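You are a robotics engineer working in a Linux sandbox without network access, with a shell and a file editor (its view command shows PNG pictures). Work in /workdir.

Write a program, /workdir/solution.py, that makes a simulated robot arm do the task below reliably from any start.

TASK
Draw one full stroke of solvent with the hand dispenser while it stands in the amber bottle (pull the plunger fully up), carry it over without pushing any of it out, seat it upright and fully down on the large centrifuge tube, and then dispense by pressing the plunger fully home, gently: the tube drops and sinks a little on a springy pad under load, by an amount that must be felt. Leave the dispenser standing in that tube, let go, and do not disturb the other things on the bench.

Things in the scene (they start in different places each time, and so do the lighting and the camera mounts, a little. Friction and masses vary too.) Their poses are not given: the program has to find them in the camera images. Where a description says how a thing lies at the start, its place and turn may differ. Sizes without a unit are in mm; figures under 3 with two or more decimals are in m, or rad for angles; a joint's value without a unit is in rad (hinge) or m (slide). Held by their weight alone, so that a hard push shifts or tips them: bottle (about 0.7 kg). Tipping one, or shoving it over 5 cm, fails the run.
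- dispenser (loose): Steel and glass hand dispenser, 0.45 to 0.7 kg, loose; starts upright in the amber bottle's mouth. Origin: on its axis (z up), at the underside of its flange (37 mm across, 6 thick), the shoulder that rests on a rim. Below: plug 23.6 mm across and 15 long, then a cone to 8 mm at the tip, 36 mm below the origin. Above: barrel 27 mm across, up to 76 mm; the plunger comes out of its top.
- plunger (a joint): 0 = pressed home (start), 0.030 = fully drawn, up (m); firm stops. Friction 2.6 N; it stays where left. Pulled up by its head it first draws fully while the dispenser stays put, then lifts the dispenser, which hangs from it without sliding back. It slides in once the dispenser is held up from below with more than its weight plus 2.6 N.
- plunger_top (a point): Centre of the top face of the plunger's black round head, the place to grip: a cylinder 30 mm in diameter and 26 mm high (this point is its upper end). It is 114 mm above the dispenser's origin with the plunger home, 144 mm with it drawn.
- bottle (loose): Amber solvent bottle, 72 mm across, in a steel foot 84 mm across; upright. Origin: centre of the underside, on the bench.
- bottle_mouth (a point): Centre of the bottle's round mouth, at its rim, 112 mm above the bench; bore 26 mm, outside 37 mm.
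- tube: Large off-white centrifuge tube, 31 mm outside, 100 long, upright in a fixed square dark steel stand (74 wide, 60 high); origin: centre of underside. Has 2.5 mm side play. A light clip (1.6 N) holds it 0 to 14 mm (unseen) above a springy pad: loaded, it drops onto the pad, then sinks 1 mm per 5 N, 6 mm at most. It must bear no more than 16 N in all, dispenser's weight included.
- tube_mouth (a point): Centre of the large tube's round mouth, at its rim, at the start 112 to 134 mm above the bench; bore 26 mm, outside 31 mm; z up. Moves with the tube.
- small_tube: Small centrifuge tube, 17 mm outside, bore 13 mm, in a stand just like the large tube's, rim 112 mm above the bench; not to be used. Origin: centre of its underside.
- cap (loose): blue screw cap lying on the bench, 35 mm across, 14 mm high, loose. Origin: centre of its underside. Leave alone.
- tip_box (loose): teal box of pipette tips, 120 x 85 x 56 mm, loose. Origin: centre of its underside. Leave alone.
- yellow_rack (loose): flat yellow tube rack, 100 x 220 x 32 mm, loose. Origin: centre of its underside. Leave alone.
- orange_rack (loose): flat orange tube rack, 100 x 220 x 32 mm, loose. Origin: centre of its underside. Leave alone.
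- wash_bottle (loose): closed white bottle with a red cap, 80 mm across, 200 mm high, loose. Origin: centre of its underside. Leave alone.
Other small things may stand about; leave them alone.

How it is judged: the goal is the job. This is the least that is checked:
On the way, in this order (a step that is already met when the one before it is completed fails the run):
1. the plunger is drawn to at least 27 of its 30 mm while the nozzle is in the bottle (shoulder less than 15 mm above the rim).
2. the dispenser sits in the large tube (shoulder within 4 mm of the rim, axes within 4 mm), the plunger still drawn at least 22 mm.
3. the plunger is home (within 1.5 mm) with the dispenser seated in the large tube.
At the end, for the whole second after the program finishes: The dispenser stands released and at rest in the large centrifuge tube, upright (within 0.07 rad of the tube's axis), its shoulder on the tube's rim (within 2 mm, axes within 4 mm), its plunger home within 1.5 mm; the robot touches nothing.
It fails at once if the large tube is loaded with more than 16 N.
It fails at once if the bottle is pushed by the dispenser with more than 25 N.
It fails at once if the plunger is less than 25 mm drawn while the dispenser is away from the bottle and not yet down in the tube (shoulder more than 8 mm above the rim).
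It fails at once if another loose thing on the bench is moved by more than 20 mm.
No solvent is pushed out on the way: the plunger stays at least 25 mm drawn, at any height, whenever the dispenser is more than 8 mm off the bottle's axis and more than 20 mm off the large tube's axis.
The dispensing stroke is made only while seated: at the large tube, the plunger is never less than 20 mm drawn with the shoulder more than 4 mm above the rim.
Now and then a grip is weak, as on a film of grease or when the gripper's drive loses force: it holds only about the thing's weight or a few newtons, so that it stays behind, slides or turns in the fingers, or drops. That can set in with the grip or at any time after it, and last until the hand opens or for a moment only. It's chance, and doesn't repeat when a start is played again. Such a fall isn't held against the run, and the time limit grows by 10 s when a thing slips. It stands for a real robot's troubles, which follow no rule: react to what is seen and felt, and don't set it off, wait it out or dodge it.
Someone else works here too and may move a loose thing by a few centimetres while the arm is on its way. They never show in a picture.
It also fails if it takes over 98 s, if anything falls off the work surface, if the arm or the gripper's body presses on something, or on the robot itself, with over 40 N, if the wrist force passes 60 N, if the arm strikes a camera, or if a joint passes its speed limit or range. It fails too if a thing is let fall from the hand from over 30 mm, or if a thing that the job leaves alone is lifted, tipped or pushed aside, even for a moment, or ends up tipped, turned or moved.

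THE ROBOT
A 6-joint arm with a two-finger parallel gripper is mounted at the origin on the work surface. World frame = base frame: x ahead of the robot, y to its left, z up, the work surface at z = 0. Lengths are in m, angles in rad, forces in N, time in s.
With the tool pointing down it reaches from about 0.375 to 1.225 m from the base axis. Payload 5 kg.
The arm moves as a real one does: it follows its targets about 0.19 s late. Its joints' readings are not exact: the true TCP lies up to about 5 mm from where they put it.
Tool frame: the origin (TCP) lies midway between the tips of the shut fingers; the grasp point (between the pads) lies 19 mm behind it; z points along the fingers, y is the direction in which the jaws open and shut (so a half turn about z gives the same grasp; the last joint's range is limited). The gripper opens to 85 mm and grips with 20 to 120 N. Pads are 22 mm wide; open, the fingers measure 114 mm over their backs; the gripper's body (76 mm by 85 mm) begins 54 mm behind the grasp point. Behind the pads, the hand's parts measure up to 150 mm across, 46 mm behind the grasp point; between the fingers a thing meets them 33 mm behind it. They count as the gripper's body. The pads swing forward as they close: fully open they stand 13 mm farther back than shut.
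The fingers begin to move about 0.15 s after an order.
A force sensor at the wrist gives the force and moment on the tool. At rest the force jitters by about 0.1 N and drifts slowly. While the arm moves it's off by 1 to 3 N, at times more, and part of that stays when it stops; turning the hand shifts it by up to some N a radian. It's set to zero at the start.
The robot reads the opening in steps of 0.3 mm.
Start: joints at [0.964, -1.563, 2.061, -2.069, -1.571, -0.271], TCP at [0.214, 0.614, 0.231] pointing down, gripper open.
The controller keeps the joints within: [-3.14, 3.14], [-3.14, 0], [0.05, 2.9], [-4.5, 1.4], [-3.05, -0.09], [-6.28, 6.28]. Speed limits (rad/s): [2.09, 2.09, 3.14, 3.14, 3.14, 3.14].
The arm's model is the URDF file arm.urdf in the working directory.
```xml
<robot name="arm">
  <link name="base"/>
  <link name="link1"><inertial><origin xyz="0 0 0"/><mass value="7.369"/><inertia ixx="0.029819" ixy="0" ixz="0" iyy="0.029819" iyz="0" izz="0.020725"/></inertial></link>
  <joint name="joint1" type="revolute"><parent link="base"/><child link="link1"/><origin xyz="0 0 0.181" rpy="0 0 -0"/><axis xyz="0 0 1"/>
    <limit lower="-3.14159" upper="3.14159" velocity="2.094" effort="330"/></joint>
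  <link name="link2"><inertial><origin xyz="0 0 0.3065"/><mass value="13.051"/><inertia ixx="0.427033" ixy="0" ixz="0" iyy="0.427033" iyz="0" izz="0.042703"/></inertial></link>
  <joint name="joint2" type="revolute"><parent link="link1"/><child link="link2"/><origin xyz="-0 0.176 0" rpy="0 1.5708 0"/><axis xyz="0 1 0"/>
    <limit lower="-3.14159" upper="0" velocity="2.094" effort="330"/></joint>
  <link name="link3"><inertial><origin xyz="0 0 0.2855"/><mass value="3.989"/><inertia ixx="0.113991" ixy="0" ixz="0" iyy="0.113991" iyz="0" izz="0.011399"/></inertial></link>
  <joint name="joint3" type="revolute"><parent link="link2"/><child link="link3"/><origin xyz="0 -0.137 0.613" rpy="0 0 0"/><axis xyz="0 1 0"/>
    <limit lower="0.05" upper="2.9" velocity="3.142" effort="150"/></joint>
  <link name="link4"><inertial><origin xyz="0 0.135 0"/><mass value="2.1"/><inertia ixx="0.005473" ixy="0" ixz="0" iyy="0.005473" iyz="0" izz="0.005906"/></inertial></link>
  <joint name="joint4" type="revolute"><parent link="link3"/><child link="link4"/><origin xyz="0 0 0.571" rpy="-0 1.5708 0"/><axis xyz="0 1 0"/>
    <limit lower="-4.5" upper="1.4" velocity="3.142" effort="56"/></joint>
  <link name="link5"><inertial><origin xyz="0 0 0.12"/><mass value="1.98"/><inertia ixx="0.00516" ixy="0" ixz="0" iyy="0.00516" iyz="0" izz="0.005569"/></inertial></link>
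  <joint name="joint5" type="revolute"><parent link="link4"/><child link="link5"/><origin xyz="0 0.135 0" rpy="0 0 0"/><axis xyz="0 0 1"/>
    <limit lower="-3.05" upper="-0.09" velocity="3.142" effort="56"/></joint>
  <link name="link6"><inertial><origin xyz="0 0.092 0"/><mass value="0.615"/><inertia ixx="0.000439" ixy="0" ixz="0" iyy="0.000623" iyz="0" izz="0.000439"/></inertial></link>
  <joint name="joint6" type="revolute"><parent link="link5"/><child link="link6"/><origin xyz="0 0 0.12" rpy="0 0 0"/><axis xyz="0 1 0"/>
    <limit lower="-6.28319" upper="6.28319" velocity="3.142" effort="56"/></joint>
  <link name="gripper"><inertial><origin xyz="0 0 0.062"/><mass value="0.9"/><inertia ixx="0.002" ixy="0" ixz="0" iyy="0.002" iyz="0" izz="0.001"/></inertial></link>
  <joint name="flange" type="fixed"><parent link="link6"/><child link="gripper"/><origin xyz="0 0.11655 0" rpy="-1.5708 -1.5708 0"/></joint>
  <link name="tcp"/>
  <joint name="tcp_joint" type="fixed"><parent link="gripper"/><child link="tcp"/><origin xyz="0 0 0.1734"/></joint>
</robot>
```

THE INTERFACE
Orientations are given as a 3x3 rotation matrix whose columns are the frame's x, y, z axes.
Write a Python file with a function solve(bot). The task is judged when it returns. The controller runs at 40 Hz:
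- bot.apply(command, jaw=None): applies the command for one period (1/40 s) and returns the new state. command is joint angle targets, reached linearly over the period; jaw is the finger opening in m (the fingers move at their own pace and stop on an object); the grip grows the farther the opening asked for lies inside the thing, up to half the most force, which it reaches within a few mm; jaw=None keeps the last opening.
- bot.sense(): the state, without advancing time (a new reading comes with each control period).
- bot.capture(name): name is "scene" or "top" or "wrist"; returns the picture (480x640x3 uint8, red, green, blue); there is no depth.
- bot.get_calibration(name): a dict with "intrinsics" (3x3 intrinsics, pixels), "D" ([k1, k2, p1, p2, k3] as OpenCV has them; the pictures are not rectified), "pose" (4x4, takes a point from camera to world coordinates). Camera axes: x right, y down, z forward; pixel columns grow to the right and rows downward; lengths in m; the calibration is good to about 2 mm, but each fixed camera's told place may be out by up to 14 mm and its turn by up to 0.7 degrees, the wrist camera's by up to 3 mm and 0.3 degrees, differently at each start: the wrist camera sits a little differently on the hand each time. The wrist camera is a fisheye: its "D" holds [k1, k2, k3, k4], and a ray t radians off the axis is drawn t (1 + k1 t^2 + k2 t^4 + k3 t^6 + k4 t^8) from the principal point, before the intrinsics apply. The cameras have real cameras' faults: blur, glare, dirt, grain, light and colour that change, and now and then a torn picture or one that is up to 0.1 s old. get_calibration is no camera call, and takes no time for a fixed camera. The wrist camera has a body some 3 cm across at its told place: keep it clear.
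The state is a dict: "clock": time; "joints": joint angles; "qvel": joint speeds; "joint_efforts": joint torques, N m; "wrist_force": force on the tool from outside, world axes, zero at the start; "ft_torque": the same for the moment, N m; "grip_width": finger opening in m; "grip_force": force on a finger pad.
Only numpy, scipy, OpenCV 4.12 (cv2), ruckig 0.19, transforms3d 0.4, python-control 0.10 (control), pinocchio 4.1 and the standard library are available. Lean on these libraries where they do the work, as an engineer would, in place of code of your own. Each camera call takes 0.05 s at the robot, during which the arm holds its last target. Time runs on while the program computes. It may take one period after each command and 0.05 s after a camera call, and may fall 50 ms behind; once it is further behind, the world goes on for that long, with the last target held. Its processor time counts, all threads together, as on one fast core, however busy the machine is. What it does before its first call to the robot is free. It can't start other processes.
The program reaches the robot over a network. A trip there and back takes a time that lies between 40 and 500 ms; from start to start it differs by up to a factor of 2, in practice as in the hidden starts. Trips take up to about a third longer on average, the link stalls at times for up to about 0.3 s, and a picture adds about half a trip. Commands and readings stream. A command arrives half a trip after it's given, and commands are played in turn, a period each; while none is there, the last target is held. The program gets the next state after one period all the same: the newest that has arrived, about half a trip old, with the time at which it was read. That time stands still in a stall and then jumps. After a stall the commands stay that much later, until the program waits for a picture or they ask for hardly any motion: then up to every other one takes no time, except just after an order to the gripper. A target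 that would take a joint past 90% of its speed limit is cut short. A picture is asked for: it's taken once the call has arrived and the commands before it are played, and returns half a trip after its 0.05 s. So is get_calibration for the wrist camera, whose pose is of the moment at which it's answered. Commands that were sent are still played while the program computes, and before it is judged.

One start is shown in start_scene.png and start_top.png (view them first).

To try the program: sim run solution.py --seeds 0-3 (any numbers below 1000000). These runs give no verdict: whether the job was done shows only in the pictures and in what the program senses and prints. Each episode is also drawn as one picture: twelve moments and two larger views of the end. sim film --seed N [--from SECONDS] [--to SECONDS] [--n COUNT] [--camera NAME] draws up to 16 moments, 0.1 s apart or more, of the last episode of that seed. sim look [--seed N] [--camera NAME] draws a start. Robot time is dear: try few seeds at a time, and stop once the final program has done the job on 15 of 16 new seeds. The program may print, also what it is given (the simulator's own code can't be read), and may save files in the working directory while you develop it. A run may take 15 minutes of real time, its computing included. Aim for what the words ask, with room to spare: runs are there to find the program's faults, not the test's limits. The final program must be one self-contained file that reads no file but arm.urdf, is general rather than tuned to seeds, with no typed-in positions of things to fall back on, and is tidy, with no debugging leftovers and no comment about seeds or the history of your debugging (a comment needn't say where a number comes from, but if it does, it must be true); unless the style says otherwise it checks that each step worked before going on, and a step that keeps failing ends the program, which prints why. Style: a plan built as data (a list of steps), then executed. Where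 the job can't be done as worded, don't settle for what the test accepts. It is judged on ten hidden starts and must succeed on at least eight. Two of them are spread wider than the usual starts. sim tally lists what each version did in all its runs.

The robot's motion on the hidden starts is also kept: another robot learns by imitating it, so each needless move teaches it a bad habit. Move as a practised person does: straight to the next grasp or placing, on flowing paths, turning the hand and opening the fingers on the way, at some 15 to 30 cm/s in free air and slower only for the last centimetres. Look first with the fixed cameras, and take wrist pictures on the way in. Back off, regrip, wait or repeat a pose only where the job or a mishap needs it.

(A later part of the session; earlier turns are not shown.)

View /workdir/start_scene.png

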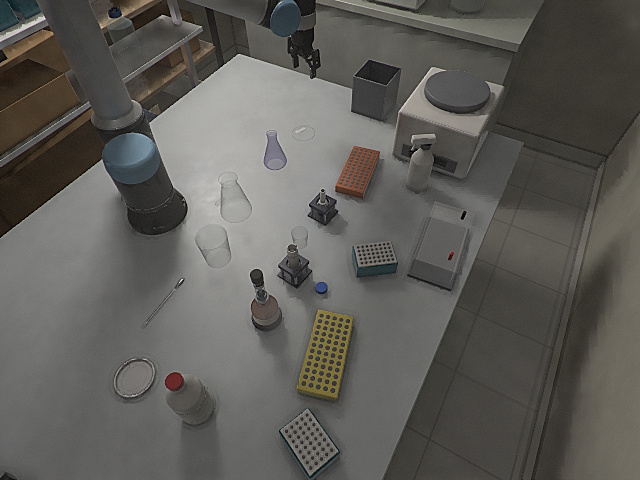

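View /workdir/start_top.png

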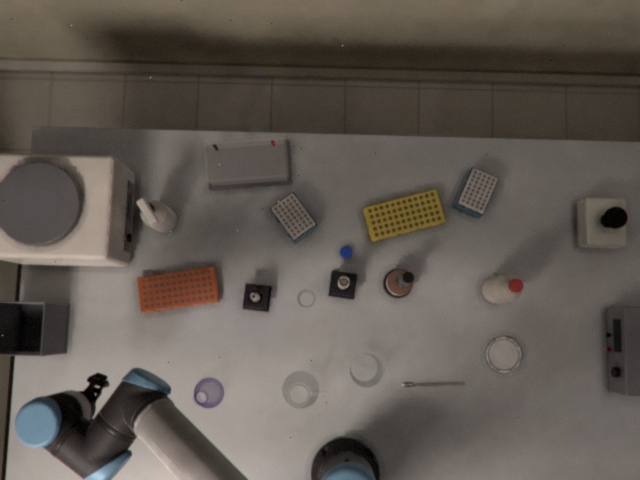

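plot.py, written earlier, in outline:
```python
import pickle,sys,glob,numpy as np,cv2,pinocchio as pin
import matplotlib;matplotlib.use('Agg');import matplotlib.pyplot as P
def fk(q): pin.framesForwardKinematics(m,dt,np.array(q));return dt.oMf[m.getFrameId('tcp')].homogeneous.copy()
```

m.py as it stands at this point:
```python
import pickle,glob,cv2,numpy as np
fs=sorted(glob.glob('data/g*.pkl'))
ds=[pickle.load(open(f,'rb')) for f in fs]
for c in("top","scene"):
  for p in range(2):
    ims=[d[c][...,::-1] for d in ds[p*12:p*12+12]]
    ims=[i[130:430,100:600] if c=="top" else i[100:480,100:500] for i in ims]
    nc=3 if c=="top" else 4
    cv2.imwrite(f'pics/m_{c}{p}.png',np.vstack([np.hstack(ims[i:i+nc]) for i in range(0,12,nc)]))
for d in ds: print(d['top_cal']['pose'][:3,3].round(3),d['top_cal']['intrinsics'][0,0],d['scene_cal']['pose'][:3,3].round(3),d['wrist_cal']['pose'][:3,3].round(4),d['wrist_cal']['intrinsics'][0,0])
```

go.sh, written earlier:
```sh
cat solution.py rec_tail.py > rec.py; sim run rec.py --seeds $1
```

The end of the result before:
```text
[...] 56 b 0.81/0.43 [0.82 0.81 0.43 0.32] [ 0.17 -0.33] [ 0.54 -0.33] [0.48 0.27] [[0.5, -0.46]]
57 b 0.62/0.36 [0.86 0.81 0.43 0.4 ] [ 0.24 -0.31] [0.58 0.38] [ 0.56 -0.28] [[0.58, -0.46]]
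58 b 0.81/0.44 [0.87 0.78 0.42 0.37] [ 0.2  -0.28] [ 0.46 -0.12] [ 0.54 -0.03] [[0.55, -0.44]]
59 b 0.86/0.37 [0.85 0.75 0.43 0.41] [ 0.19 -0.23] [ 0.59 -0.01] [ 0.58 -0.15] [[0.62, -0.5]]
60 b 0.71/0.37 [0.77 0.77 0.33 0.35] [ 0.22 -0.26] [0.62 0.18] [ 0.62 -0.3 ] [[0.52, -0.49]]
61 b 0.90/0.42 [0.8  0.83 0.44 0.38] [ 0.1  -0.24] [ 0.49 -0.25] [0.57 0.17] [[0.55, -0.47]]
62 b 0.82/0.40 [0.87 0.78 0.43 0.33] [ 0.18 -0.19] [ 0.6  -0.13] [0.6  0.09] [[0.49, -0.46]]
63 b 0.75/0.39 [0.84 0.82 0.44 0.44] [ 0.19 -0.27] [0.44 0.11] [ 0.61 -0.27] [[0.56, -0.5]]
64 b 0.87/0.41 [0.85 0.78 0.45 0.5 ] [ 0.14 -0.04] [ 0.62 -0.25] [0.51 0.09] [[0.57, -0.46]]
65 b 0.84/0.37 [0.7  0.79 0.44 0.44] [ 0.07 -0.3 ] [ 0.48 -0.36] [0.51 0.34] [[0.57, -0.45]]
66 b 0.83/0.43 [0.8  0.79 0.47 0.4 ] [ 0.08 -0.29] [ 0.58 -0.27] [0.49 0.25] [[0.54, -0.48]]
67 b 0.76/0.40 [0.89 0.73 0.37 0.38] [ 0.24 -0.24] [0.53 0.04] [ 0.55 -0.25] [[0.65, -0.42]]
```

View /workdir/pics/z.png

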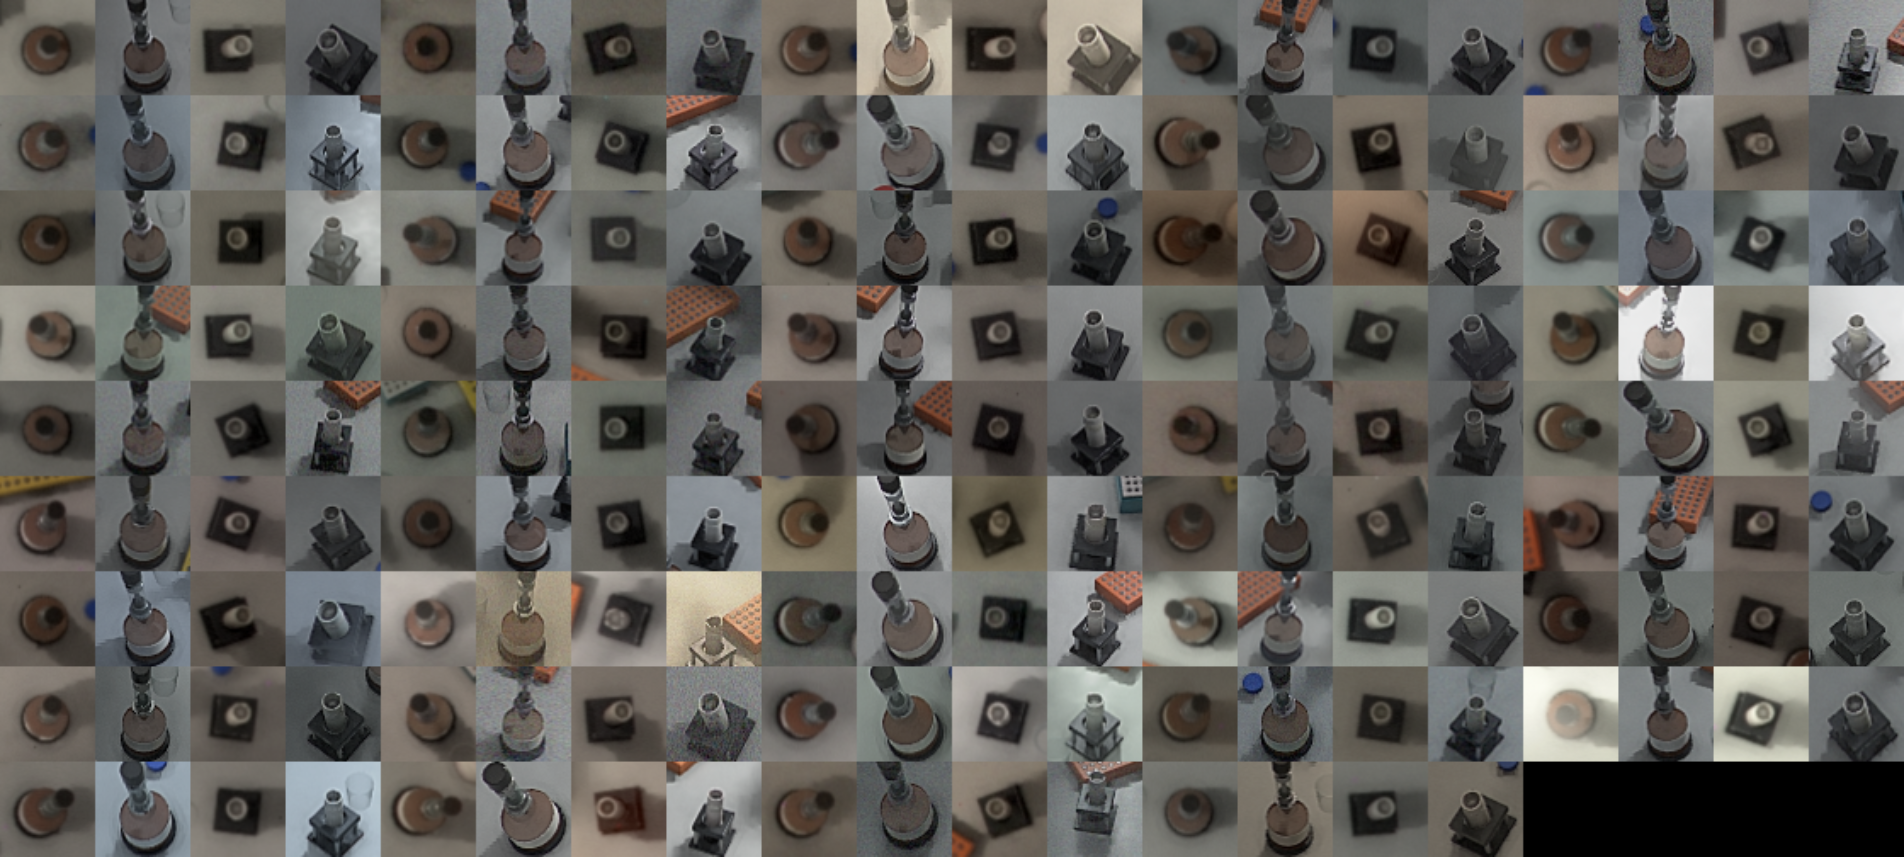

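```bash
cd /workdir; sh go.sh 103-112 | grep -v -E "drawn|printed|survey \["| cut -c1-260
```

```text
seed 103: ran (26.57 s, 0.66 s of it while the program computed)
  peaks (forces smoothed over 0.04 s; joint_speed as a share of its limit): {'wrist_N': 6.85, 'joint_speed': 0.32}
    head 1.0425372 [ 0.47828231 -0.37438851  0.22546799] 0.8611111111111112
    hang [ 0.5 -0.6 -3. ] 1.9011864330495485 [ 0.5 -0.6 -3. ] 1.9011864330495485
    rim 1.7828208 [0.51048207 0.34862489 0.12567629] 0.9444444444444444
    knee -0.01211390533341608 0.19230238281569315
    home [0.5107806  0.34866593 0.19034876] [0.5107806  0.34866593 0.22534876] 2.1735387367739927
    head 0.77771974 [0.51026981 0.34873461 0.22585804] 0.9305555555555556
    inspect [-0.51078329  0.06867969  0.50927858] [ -0.21226205   0.10972376 100.1817467 ]
    Done: the dispenser stands in the large tube with its plunger home.
    /workdir/runs/1799217354_26863.pkl [('survey', 0.2), ('reach', 2.0), ('sight_h', 6.2), ('grasp', 7.3), ('draw_an', 9.4), ('sight_t', 13.7), ('seat_an', 14.9), ('press_h', 19.9), ('release', 22.2), ('inspect', 23.8)]
seed 104: ran (22.63 s, 0.64 s of it while the program computed)
  peaks (forces smoothed over 0.04 s; joint_speed as a share of its limit): {'wrist_N': 7.5, 'joint_speed': 0.25}
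    head 1.0590265 [0.49219704 0.26079931 0.22871409] 0.7361111111111112
    hang [-0.5 -0.6 -3. ] 2.031483385555215 [-0.5 -0.6 -3. ] 2.031483385555215
    rim 1.8327942 [ 0.61939642 -0.11609259  0.11717904] 0.9861111111111112
    knee -0.002774052570350599 0.19314498418635354
    home [ 0.61965113 -0.11616593  0.19145515] [ 0.61965113 -0.11616593  0.22645515] 2.040245673985624
    head 0.7401118 [ 0.61992576 -0.11570226  0.22842444] 0.7083333333333334
    inspect [0.27462971 0.46366908 1.96928296] [  0.52934617   0.39032485 111.24539885]
    Done: the dispenser stands in the large tube with its plunger home.
    /workdir/runs/1799217347_26864.pkl [('survey', 0.2), ('reach', 1.9), ('sight_h', 4.0), ('grasp', 5.2), ('draw_an', 7.3), ('sight_t', 10.3), ('seat_an', 11.4), ('press_h', 16.1), ('release', 18.1), ('inspect', 19.7)]
seed 105: ran (21.22 s, 0.62 s of it while the program computed)
  peaks (forces smoothed over 0.04 s; joint_speed as a share of its limit): {'wrist_N': 6.8, 'joint_speed': 0.27}
    head 0.9757179 [ 0.57344009 -0.00870894  0.22524931] 1.0
    hang [-0.5 -0.6 -3. ] 1.9424758452573263 [-0.5 -0.6 -3. ] 1.9424758452573263
    rim 1.6600358 [0.55704758 0.26337141 0.11830539] 0.9166666666666666
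    knee -0.005721814207994974 0.19132357124401875
    home [0.55731909 0.26338372 0.18958851] [0.55731909 0.26338372 0.22458851] 2.101282975107096
    head 0.7755424 [0.55685771 0.26328786 0.22575703] 0.9722222222222222
    inspect [-0.4613839  -0.09586125  1.16851841] [-1.89867975e-01 -8.35546390e-02  1.07451640e+02]
    Done: the dispenser stands in the large tube with its plunger home.
    /workdir/runs/1799217347_26862.pkl [('survey', 0.1), ('reach', 1.4), ('sight_h', 4.5), ('grasp', 5.3), ('draw_an', 7.3), ('sight_t', 10.1), ('seat_an', 11.0), ('press_h', 15.6), ('release', 17.4), ('inspect', 18.8)]
seed 106: ran (23.45 s, 0.61 s of it while the program computed)
  peaks (forces smoothed over 0.04 s; joint_speed as a share of its limit): {'wrist_N': 7.16, 'joint_speed': 0.31}
    head 1.1013438 [ 0.57782711 -0.24348218  0.2269171 ] 0.9166666666666666
    hang [-0.5 -1.2 -4. ] 1.955377773780828 [-0.5 -1.2 -4. ] 1.955377773780828
    rim 1.8164788 [0.62243645 0.2550172  0.12510585] 0.9722222222222222
    knee -0.005736519002080248 0.19810933181554016
    home [0.62274675 0.25501512 0.19651354] [0.62274675 0.25501512 0.23151354] 2.2600579928186377
    head 0.7132672 [0.62232212 0.25603346 0.23280165] 0.9583333333333334
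    inspect [-0.42463397  1.01833672  1.28811527] [ -0.11433802   1.01625537 107.69580274]
    Done: the dispenser stands in the large tube with its plunger home.
    /workdir/runs/1799217348_26865.pkl [('survey', 0.2), ('reach', 1.7), ('sight_h', 5.6), ('grasp', 6.6), ('draw_an', 8.6), ('sight_t', 12.0), ('seat_an', 13.1), ('press_h', 17.6), ('release', 19.4), ('inspect', 20.9)]
seed 107: ran (23.84 s, 0.6 s of it while the program computed)
  peaks (forces smoothed over 0.04 s; joint_speed as a share of its limit): {'wrist_N': 6.78, 'joint_speed': 0.32}
    head 1.110547 [ 0.43877725 -0.23808719  0.22481934] 0.9861111111111112
    hang [ 0.5 -1.2 -4. ] 2.0387615743977157 [ 0.5 -1.2 -4. ] 2.0387615743977157
    rim 1.9158962 [0.47773609 0.06296211 0.11456946] 0.9861111111111112
    knee -0.0025877499213094457 0.19072171056272283
    home [0.47801694 0.06283756 0.18885971] [0.47801694 0.06283756 0.22385971] 2.176433502640832
    head 0.83272284 [0.4777365  0.06334378 0.22481502] 1.0
    inspect [-0.28043702  0.50621783  0.95530876] [4.12105029e-04 3.81667472e-01 1.10245561e+02]
    Done: the dispenser stands in the large tube with its plunger home.
    /workdir/runs/1799217381_27988.pkl [('survey', 0.2), ('reach', 1.9), ('sight_h', 5.6), ('grasp', 6.7), ('draw_an', 8.8), ('sight_t', 11.6), ('seat_an', 12.8), ('press_h', 17.6), ('release', 19.5), ('inspect', 21.1)]
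seed 108: ran (22.5 s, 0.64 s of it while the program computed)
  peaks (forces smoothed over 0.04 s; joint_speed as a share of its limit): {'wrist_N': 6.56, 'joint_speed': 0.32}
    head 1.0801078 [ 0.63164599 -0.33851048  0.22437779] 0.9444444444444444
    hang [ 0.   0.6 -3. ] 1.9450072039749668 [ 0.   0.6 -3. ] 1.9450072039749668
    rim 1.8010623 [ 0.48913588 -0.13023105  0.11361935] 0.9722222222222222
    knee -0.0014479969663303283 0.19091135354369312
    home [ 0.48933254 -0.13035413  0.1901855 ] [ 0.48933254 -0.13035413  0.2251855 ] 2.0374451158908196
    head 0.65497035 [ 0.48918655 -0.13058092  0.22581327] 0.9166666666666666
    inspect [-0.14598941 -0.2267914   0.62777627] [ 5.06719215e-02 -3.49865807e-01  1.12193920e+02]
    Done: the dispenser stands in the large tube with its plunger home.
    /workdir/runs/1799217379_27991.pkl [('survey', 0.2), ('reach', 1.6), ('sight_h', 5.9), ('grasp', 6.8), ('draw_an', 8.9), ('sight_t', 11.6), ('seat_an', 12.6), ('press_h', 17.2), ('release', 18.5), ('inspect', 19.9)]
seed 109: ran (24.69 s, 0.69 s of it while the program computed)
  peaks (forces smoothed over 0.04 s; joint_speed as a share of its limit): {'wrist_N': 6.78, 'joint_speed': 0.32}
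    head 1.1871777 [ 0.4596542  -0.27277648  0.22635982] 0.9722222222222222
    hang [-1.5 -0.6 -3. ] 1.8545833166431216 [-1.5 -0.6 -3. ] 1.8545833166431216
    rim 1.931275 [0.62908984 0.32933997 0.12327425] 1.0
    knee -0.011242895212029841 0.19077135783884305
    home [0.62928386 0.32934028 0.18909156] [0.62928386 0.32934028 0.22409156] 2.0646939097873545
    head 0.7254189 [0.62913174 0.32963046 0.22516949] 0.9305555555555556
    inspect [-0.15212477  0.29018324  1.07793472] [4.18930800e-02 2.90486810e-01 1.01895239e+02]
    Done: the dispenser stands in the large tube with its plunger home.
    /workdir/runs/1799217382_27994.pkl [('survey', 0.3), ('reach', 1.8), ('sight_h', 5.7), ('grasp', 6.6), ('draw_an', 8.7), ('sight_t', 12.7), ('seat_an', 13.8), ('press_h', 18.8), ('release', 20.6), ('inspect', 22.1)]
seed 110: ran (23.91 s, 0.68 s of it while the program computed)
  peaks (forces smoothed over 0.04 s; joint_speed as a share of its limit): {'wrist_N': 7.51, 'joint_speed': 0.31}
    head 1.1631247 [ 0.59799071 -0.21149712  0.22680938] 0.9583333333333334
    hang [ 0.5 -0.6 -4. ] 2.0405947718184887 [ 0.5 -0.6 -4. ] 2.0405947718184887
    rim 1.9012741 [0.64607081 0.16642977 0.12313174] 1.0
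    knee -0.003926624312174221 0.19794511616406288
    home [0.64635512 0.1663702  0.19622596] [0.64635512 0.1663702  0.23122596] 2.1674881891237843
    head 0.8194778 [0.64613956 0.16655398 0.2325202 ] 0.9583333333333334
    inspect [-0.21555732  0.18378335  1.29424049] [6.87480842e-02 1.24215077e-01 1.09388459e+02]
    Done: the dispenser stands in the large tube with its plunger home.
    /workdir/runs/1799217386_28336.pkl [('survey', 0.2), ('reach', 2.0), ('sight_h', 5.8), ('grasp', 6.8), ('draw_an', 8.9), ('sight_t', 11.9), ('seat_an', 13.1), ('press_h', 17.7), ('release', 19.6), ('inspect', 21.2)]
seed 111: ran (22.89 s, 0.63 s of it while the program computed)
  peaks (forces smoothed over 0.04 s; joint_speed as a share of its limit): {'wrist_N': 7.35, 'joint_speed': 0.32}
    head 1.1672535 [ 0.44189961 -0.21147567  0.22592625] 0.9722222222222222
    hang [ 1.  0. -4.] 1.8950986889028139 [ 1.  0. -4.] 1.8950986889028139
    rim 1.9733398 [0.4740867  0.30374359 0.12094985] 1.0
    knee -0.0033773487025412774 0.19631250429907818
    home [0.47436164 0.30376542 0.19457214] [0.47436164 0.30376542 0.22957214] 2.2246145929733756
    head 0.8006252 [0.47448725 0.3036333  0.23078887] 0.9722222222222222
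    inspect [ 0.12561743 -0.13211751  1.21672656] [  0.40055136  -0.11029106 109.83901623]
    Done: the dispenser stands in the large tube with its plunger home.
    /workdir/runs/1799217410_29022.pkl [('survey', 0.2), ('reach', 1.6), ('sight_h', 5.2), ('grasp', 6.1), ('draw_an', 8.1), ('sight_t', 11.6), ('seat_an', 12.6), ('press_h', 17.2), ('release', 18.9), ('inspect', 20.4)]
seed 112: ran (21.2 s, 0.63 s of it while the program computed)
  peaks (forces smoothed over 0.04 s; joint_speed as a share of its limit): {'wrist_N': 6.13, 'joint_speed': 0.29}
    head 1.1941254 [0.49085745 0.2482794  0.2267648 ] 0.9305555555555556
    hang [ 0.  -0.6 -3. ] 1.9885214595978993 [ 0.  -0.6 -3. ] 1.9885214595978993
    rim 1.7129273 [ 0.56634886 -0.27473644  0.13412818] 0.9166666666666666
    knee -0.01456014403466091 0.19830803529383959
    home [ 0.56656786 -0.27487799  0.19712795] [ 0.56656786 -0.27487799  0.23212795] 2.024631609682557
    head 0.7842436 [ 0.56596476 -0.27479319  0.23241776] 0.9166666666666666
    inspect [-0.60309659  0.08479582  0.28981798] [-3.84101639e-01 -5.67492351e-02  9.82895830e+01]
    Done: the dispenser stands in the large tube with its plunger home.
    /workdir/runs/1799217412_29079.pkl [('survey', 0.1), ('reach', 1.4), ('sight_h', 3.6), ('grasp', 4.4), ('draw_an', 6.3), ('sight_t', 9.9), ('seat_an', 10.8), ('press_h', 15.7), ('release', 17.3), ('inspect', 18.7)]
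10 run
```

```bash
cd /workdir; cat > load.py <<'E'
from plot import *
for f in sorted(glob.glob('runs/*.pkl')):
    L=load(f);M={n:i for n,i,c in L['marks']}
    if 'release' not in M or 'seat_and_press' not in M: continue
    i=M['seat_and_press'];h=L['F'][i-4:i+1,2].mean();F=np.convolve(L['F'][i:,2],[.5,.5],'valid')
    print(f,'load %.1f'%(F.max()-h),'side %.1f'%np.linalg.norm(L['F'][M['press_home']-20:M['release'],:2].mean(0)-L['F'][i,:2]),'min grip',L['g'][M['draw_and_carry']+2:M['release']].min().round(),len(L['marks']))
E
python load.py
cat > fault_tail.py <<'E'

_solve2=solve
def solve(bot):
    J={};init=Job.__init__
    def ini(s,b): init(s,b);J['j']=s
    Job.__init__=ini
    if MODE=='moved':
        sv=Job.survey
        def f(s): sv(s);s.head=s.head+[-.035,.045,0]
        Job.survey=f
    st=dict(n=None)
    class B:
        sense=staticmethod(bot.sense);capture=staticmethod(bot.capture);get_calibration=staticmethod(bot.get_calibration)
        def apply(s,c,jaw=None):
            j=J['j'];z=j.arm.target[2];g=j.gripping()
            trig,n={'behind':(g and z>.212,32),'slide':(g and z>.203,12),'press':(j.in_tube and z<.212,28),'droptube':(j.in_tube and z<.238,10),'moved':(False,0)}[MODE]
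            if st['n'] is None and trig: st['n']=n;jaw=.032
            elif st['n']:
                st['n']-=1
                if st['n']==0 and jaw is None: jaw=JAW_GRIP
            return bot.apply(c,jaw)
    _solve2(B())
E
mv runs/* old/; k=120; for m in behind slide press droptube moved; do (cat solution.py rec_tail.py; echo "MODE='$m'"; cat fault_tail.py) > f_$m.py; echo == $m; sim run f_$m.py --seeds $k | grep -v -E "printed|survey \[" | cut -c1-420; k=$((k+1)); done; python load.py
```

```text
runs/1799217151_18171.pkl load 12.0 side 0.2 min grip 59.0 10
runs/1799217152_18172.pkl load 12.0 side 0.4 min grip 59.0 10
runs/1799217153_18173.pkl load 11.0 side 0.0 min grip 59.0 10
runs/1799217347_26862.pkl load 12.5 side 0.6 min grip 59.0 10
runs/1799217347_26864.pkl load 14.1 side 0.1 min grip 59.0 10
runs/1799217348_26865.pkl load 13.3 side 0.5 min grip 59.0 10
runs/1799217354_26863.pkl load 12.6 side 0.7 min grip 59.0 10
runs/1799217379_27991.pkl load 10.5 side 0.3 min grip 59.0 10
runs/1799217381_27988.pkl load 12.3 side 0.4 min grip 59.0 10
runs/1799217382_27994.pkl load 10.9 side 0.6 min grip 59.0 10
runs/1799217386_28336.pkl load 12.6 side 1.0 min grip 59.0 10
runs/1799217410_29022.pkl load 13.3 side 0.7 min grip 59.0 10
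runs/1799217412_29079.pkl load 11.6 side 0.1 min grip 59.0 10
== behind
seed 120: ran (27.72 s, 0.72 s of it while the program computed)
  peaks (forces smoothed over 0.04 s; joint_speed as a share of its limit): {'wrist_N': 6.76, 'joint_speed': 0.32}
    head 1.0960659 [0.60445243 0.20175719 0.22127283] 0.9444444444444444
    draw_and_carry: the dispenser has slipped out of the fingers; going on with let_go, hover, sight_head, grasp, draw_and_carry.
    head 1.1215041 [0.6034204  0.20210802 0.2441249 ] 0.9583333333333334
    hang [ 1.   0.6 -4. ] 1.7164998055972935 [ 1.   0.6 -4. ] 1.7164998055972935
    rim 1.2457289 [ 0.51764691 -0.03533123  0.11806679] 0.5972222222222222
    knee -0.010233796202794632 0.18657299106842126
    home [ 0.51786029 -0.03542928  0.18491669] [ 0.51786029 -0.03542928  0.21991669] 2.072763967215748
    head 0.7176521 [ 0.51705904 -0.0352829   0.22113063] 0.9861111111111112
    inspect [-0.8012534   0.14638129  1.21393659] [-5.87870240e-01  4.83240078e-02  1.03063842e+02]
    Done: the dispenser stands in the large tube with its plunger home.
    /workdir/runs/1799217483_3523.pkl [('survey', 0.1), ('reach', 1.4), ('sight_h', 4.0), ('grasp', 4.8), ('draw_an', 6.8), ('let_go', 9.8), ('hover', 10.4), ('sight_h', 11.4), ('grasp', 12.3), ('draw_an', 14.4), ('sight_t', 16.7), ('seat_an', 17.7), ('press_h', 22.5), ('release', 24.0), ('inspect', 25.3)]
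seed 120 drawn, picture: /workdir/pics/film_93_120.png
1 run
== slide
seed 121: ran (22.22 s, 0.62 s of it while the program computed)
  peaks (forces smoothed over 0.04 s; joint_speed as a share of its limit): {'wrist_N': 7.02, 'joint_speed': 0.37}
    head 1.1067367 [0.67631031 0.23745951 0.22643394] 0.9444444444444444
    hang [-0.5  0.  12. ] 2.0708884086307737 [1. 0. 3.] 1.519121675731905
    rim 1.9144714 [ 0.49216562 -0.02912289  0.12360239] 0.9444444444444444
    knee -0.005676372308775213 0.2086660125628542
    home [ 0.4925935  -0.02968809  0.20690897] [ 0.4925935  -0.02968809  0.24190897] 2.2989709400380356
    head 0.81946814 [ 0.49167402 -0.02916959  0.22673718] 0.9722222222222222
    inspect [ -0.9194831    0.51849553 -15.17178767] [-4.91599761e-01 -4.66994162e-02  1.03134797e+02]
    Done: the dispenser stands in the large tube with its plunger home.
    /workdir/runs/1799217514_4453.pkl [('survey', 0.2), ('reach', 1.8), ('sight_h', 4.5), ('grasp', 5.5), ('draw_an', 7.6), ('sight_t', 10.5), ('seat_an', 11.6), ('press_h', 16.0), ('release', 18.0), ('inspect', 19.5)]
seed 121 drawn, picture: /workdir/pics/film_94_121.png
1 run
== press
seed 122: ran (33.93 s, 0.78 s of it while the program computed)
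  peaks (forces smoothed over 0.04 s; joint_speed as a share of its limit): {'wrist_N': 6.21, 'joint_speed': 0.3}
    head 1.0589174 [ 0.66362156 -0.27757971  0.22386325] 0.9722222222222222
    hang [ 0.5 -0.6 -3. ] 1.9652410194407555 [ 0.5 -0.6 -3. ] 1.9652410194407555
    rim 1.786909 [0.63776072 0.29411347 0.11251926] 1.0
    knee -0.00044198481039908755 0.19081727817153601
    press_home: the plunger's stop is not felt; going on with let_go, hover, sight_head, grasp, press_on, press_home.
    head 0.7859926 [0.63794362 0.29422153 0.23151972] 0.9722222222222222
    home [0.63824779 0.29425251 0.18992293] [0.63824779 0.29425251 0.22492293] 2.2072571931478864
    head 0.77238476 [0.63816607 0.29432982 0.22618617] 0.9861111111111112
    inspect [-0.08172038  0.07730854  1.26324337] [  0.40535072   0.2163481  113.66690785]
    Done: the dispenser stands in the large tube with its plunger home.
    /workdir/runs/1799217563_5329.pkl [('survey', 0.1), ('reach', 1.3), ('sight_h', 5.3), ('grasp', 6.1), ('draw_an', 8.1), ('sight_t', 11.8), ('seat_an', 12.7), ('press_h', 17.3), ('let_go', 22.1), ('hover', 22.5), ('sight_h', 24.4), ('grasp', 25.3), ('press_o', 27.4), ('press_h', 27.4), ('release', 30.2), ('inspect', 31.6)]
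seed 122 drawn, picture: /workdir/pics/film_95_122.png
1 run
== droptube
seed 123: ran (25.62 s, 0.62 s of it while the program computed)
  peaks (forces smoothed over 0.04 s; joint_speed as a share of its limit): {'wrist_N': 6.17, 'joint_speed': 0.36}
    head 1.1643075 [0.56349993 0.20890004 0.22618643] 1.0
    hang [ 0.  0. -3.] 1.92334201965962 [ 0.  0. -3.] 1.92334201965962
    rim 1.5742497 [ 0.44160908 -0.09918732  0.12134238] 0.8333333333333334
    knee 0.008946925774723252 0.2090293032391601
    home [ 0.44179819 -0.09934612  0.20189202] [ 0.44179819 -0.09934612  0.23689202] 2.101725076850275
    head 0.7543491 [ 0.44141841 -0.09868135  0.22784998] 0.9861111111111112
    inspect [-0.37977682  0.66477669 -9.04204096] [ -0.19067117   0.50597457 106.50759882]
    Done: the dispenser stands in the large tube with its plunger home.
    /workdir/runs/1799217600_6259.pkl [('survey', 0.2), ('reach', 2.0), ('sight_h', 4.5), ('grasp', 5.6), ('draw_an', 7.8), ('sight_t', 10.6), ('seat_an', 11.8), ('press_h', 15.8), ('release', 21.1), ('inspect', 22.8)]
seed 123 drawn, picture: /workdir/pics/film_96_123.png
1 run
== moved
seed 124: ran (26.87 s, 0.64 s of it while the program computed)
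  peaks (forces smoothed over 0.04 s; joint_speed as a share of its limit): {'wrist_N': 6.33, 'joint_speed': 0.26}
    head 0.68961865 [ 0.66309296 -0.08884125  0.22819855] 0.4861111111111111
    sight_head: the dispenser is not to be seen in the bottle; going on with hover, sight_head.
    head 0.7036234 [ 0.66202697 -0.08920351  0.2235006 ] 0.7083333333333334
    sight_head: the plunger's head is too far off to be measured well; going on with hover, sight_head.
    head 1.0943537 [ 0.66217129 -0.08945858  0.22470079] 0.9305555555555556
    hang [ 1.  0. -3.] 1.9018966987949408 [ 1.  0. -3.] 1.9018966987949408
    rim 1.7671152 [0.63438546 0.31668418 0.12531697] 0.9027777777777778
    knee -0.008649810790216345 0.19540715550516688
    home [0.6346388  0.31674247 0.19409859] [0.6346388  0.31674247 0.22909859] 2.101453235674443
    head 0.7233665 [0.63437637 0.31643058 0.23038585] 0.9305555555555556
    inspect [-0.26242528 -0.31188883  1.2872588 ] [-9.09290509e-03 -2.53604620e-01  1.05068880e+02]
    Done: the dispenser stands in the large tube with its plunger home.
    /workdir/runs/1799217637_7184.pkl [('survey', 0.2), ('reach', 1.8), ('sight_h', 5.2), ('hover', 6.2), ('sight_h', 7.1), ('hover', 8.1), ('sight_h', 8.9), ('grasp', 9.8), ('draw_an', 11.9), ('sight_t', 15.2), ('seat_an', 16.3), ('press_h', 20.9), ('release', 22.7), ('inspect', 24.2)]
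seed 124 drawn, picture: /workdir/pics/film_97_124.png
1 run
runs/1799217483_3523.pkl load 13.0 side 0.4 min grip 59.0 15
runs/1799217514_4453.pkl load 13.2 side 0.6 min grip 0.0 10
runs/1799217563_5329.pkl load 11.6 side 0.2 min grip 0.0 16
runs/1799217600_6259.pkl load 11.6 side 0.1 min grip 0.0 10
runs/1799217637_7184.pkl load 10.6 side 0.2 min grip 59.0 14
```

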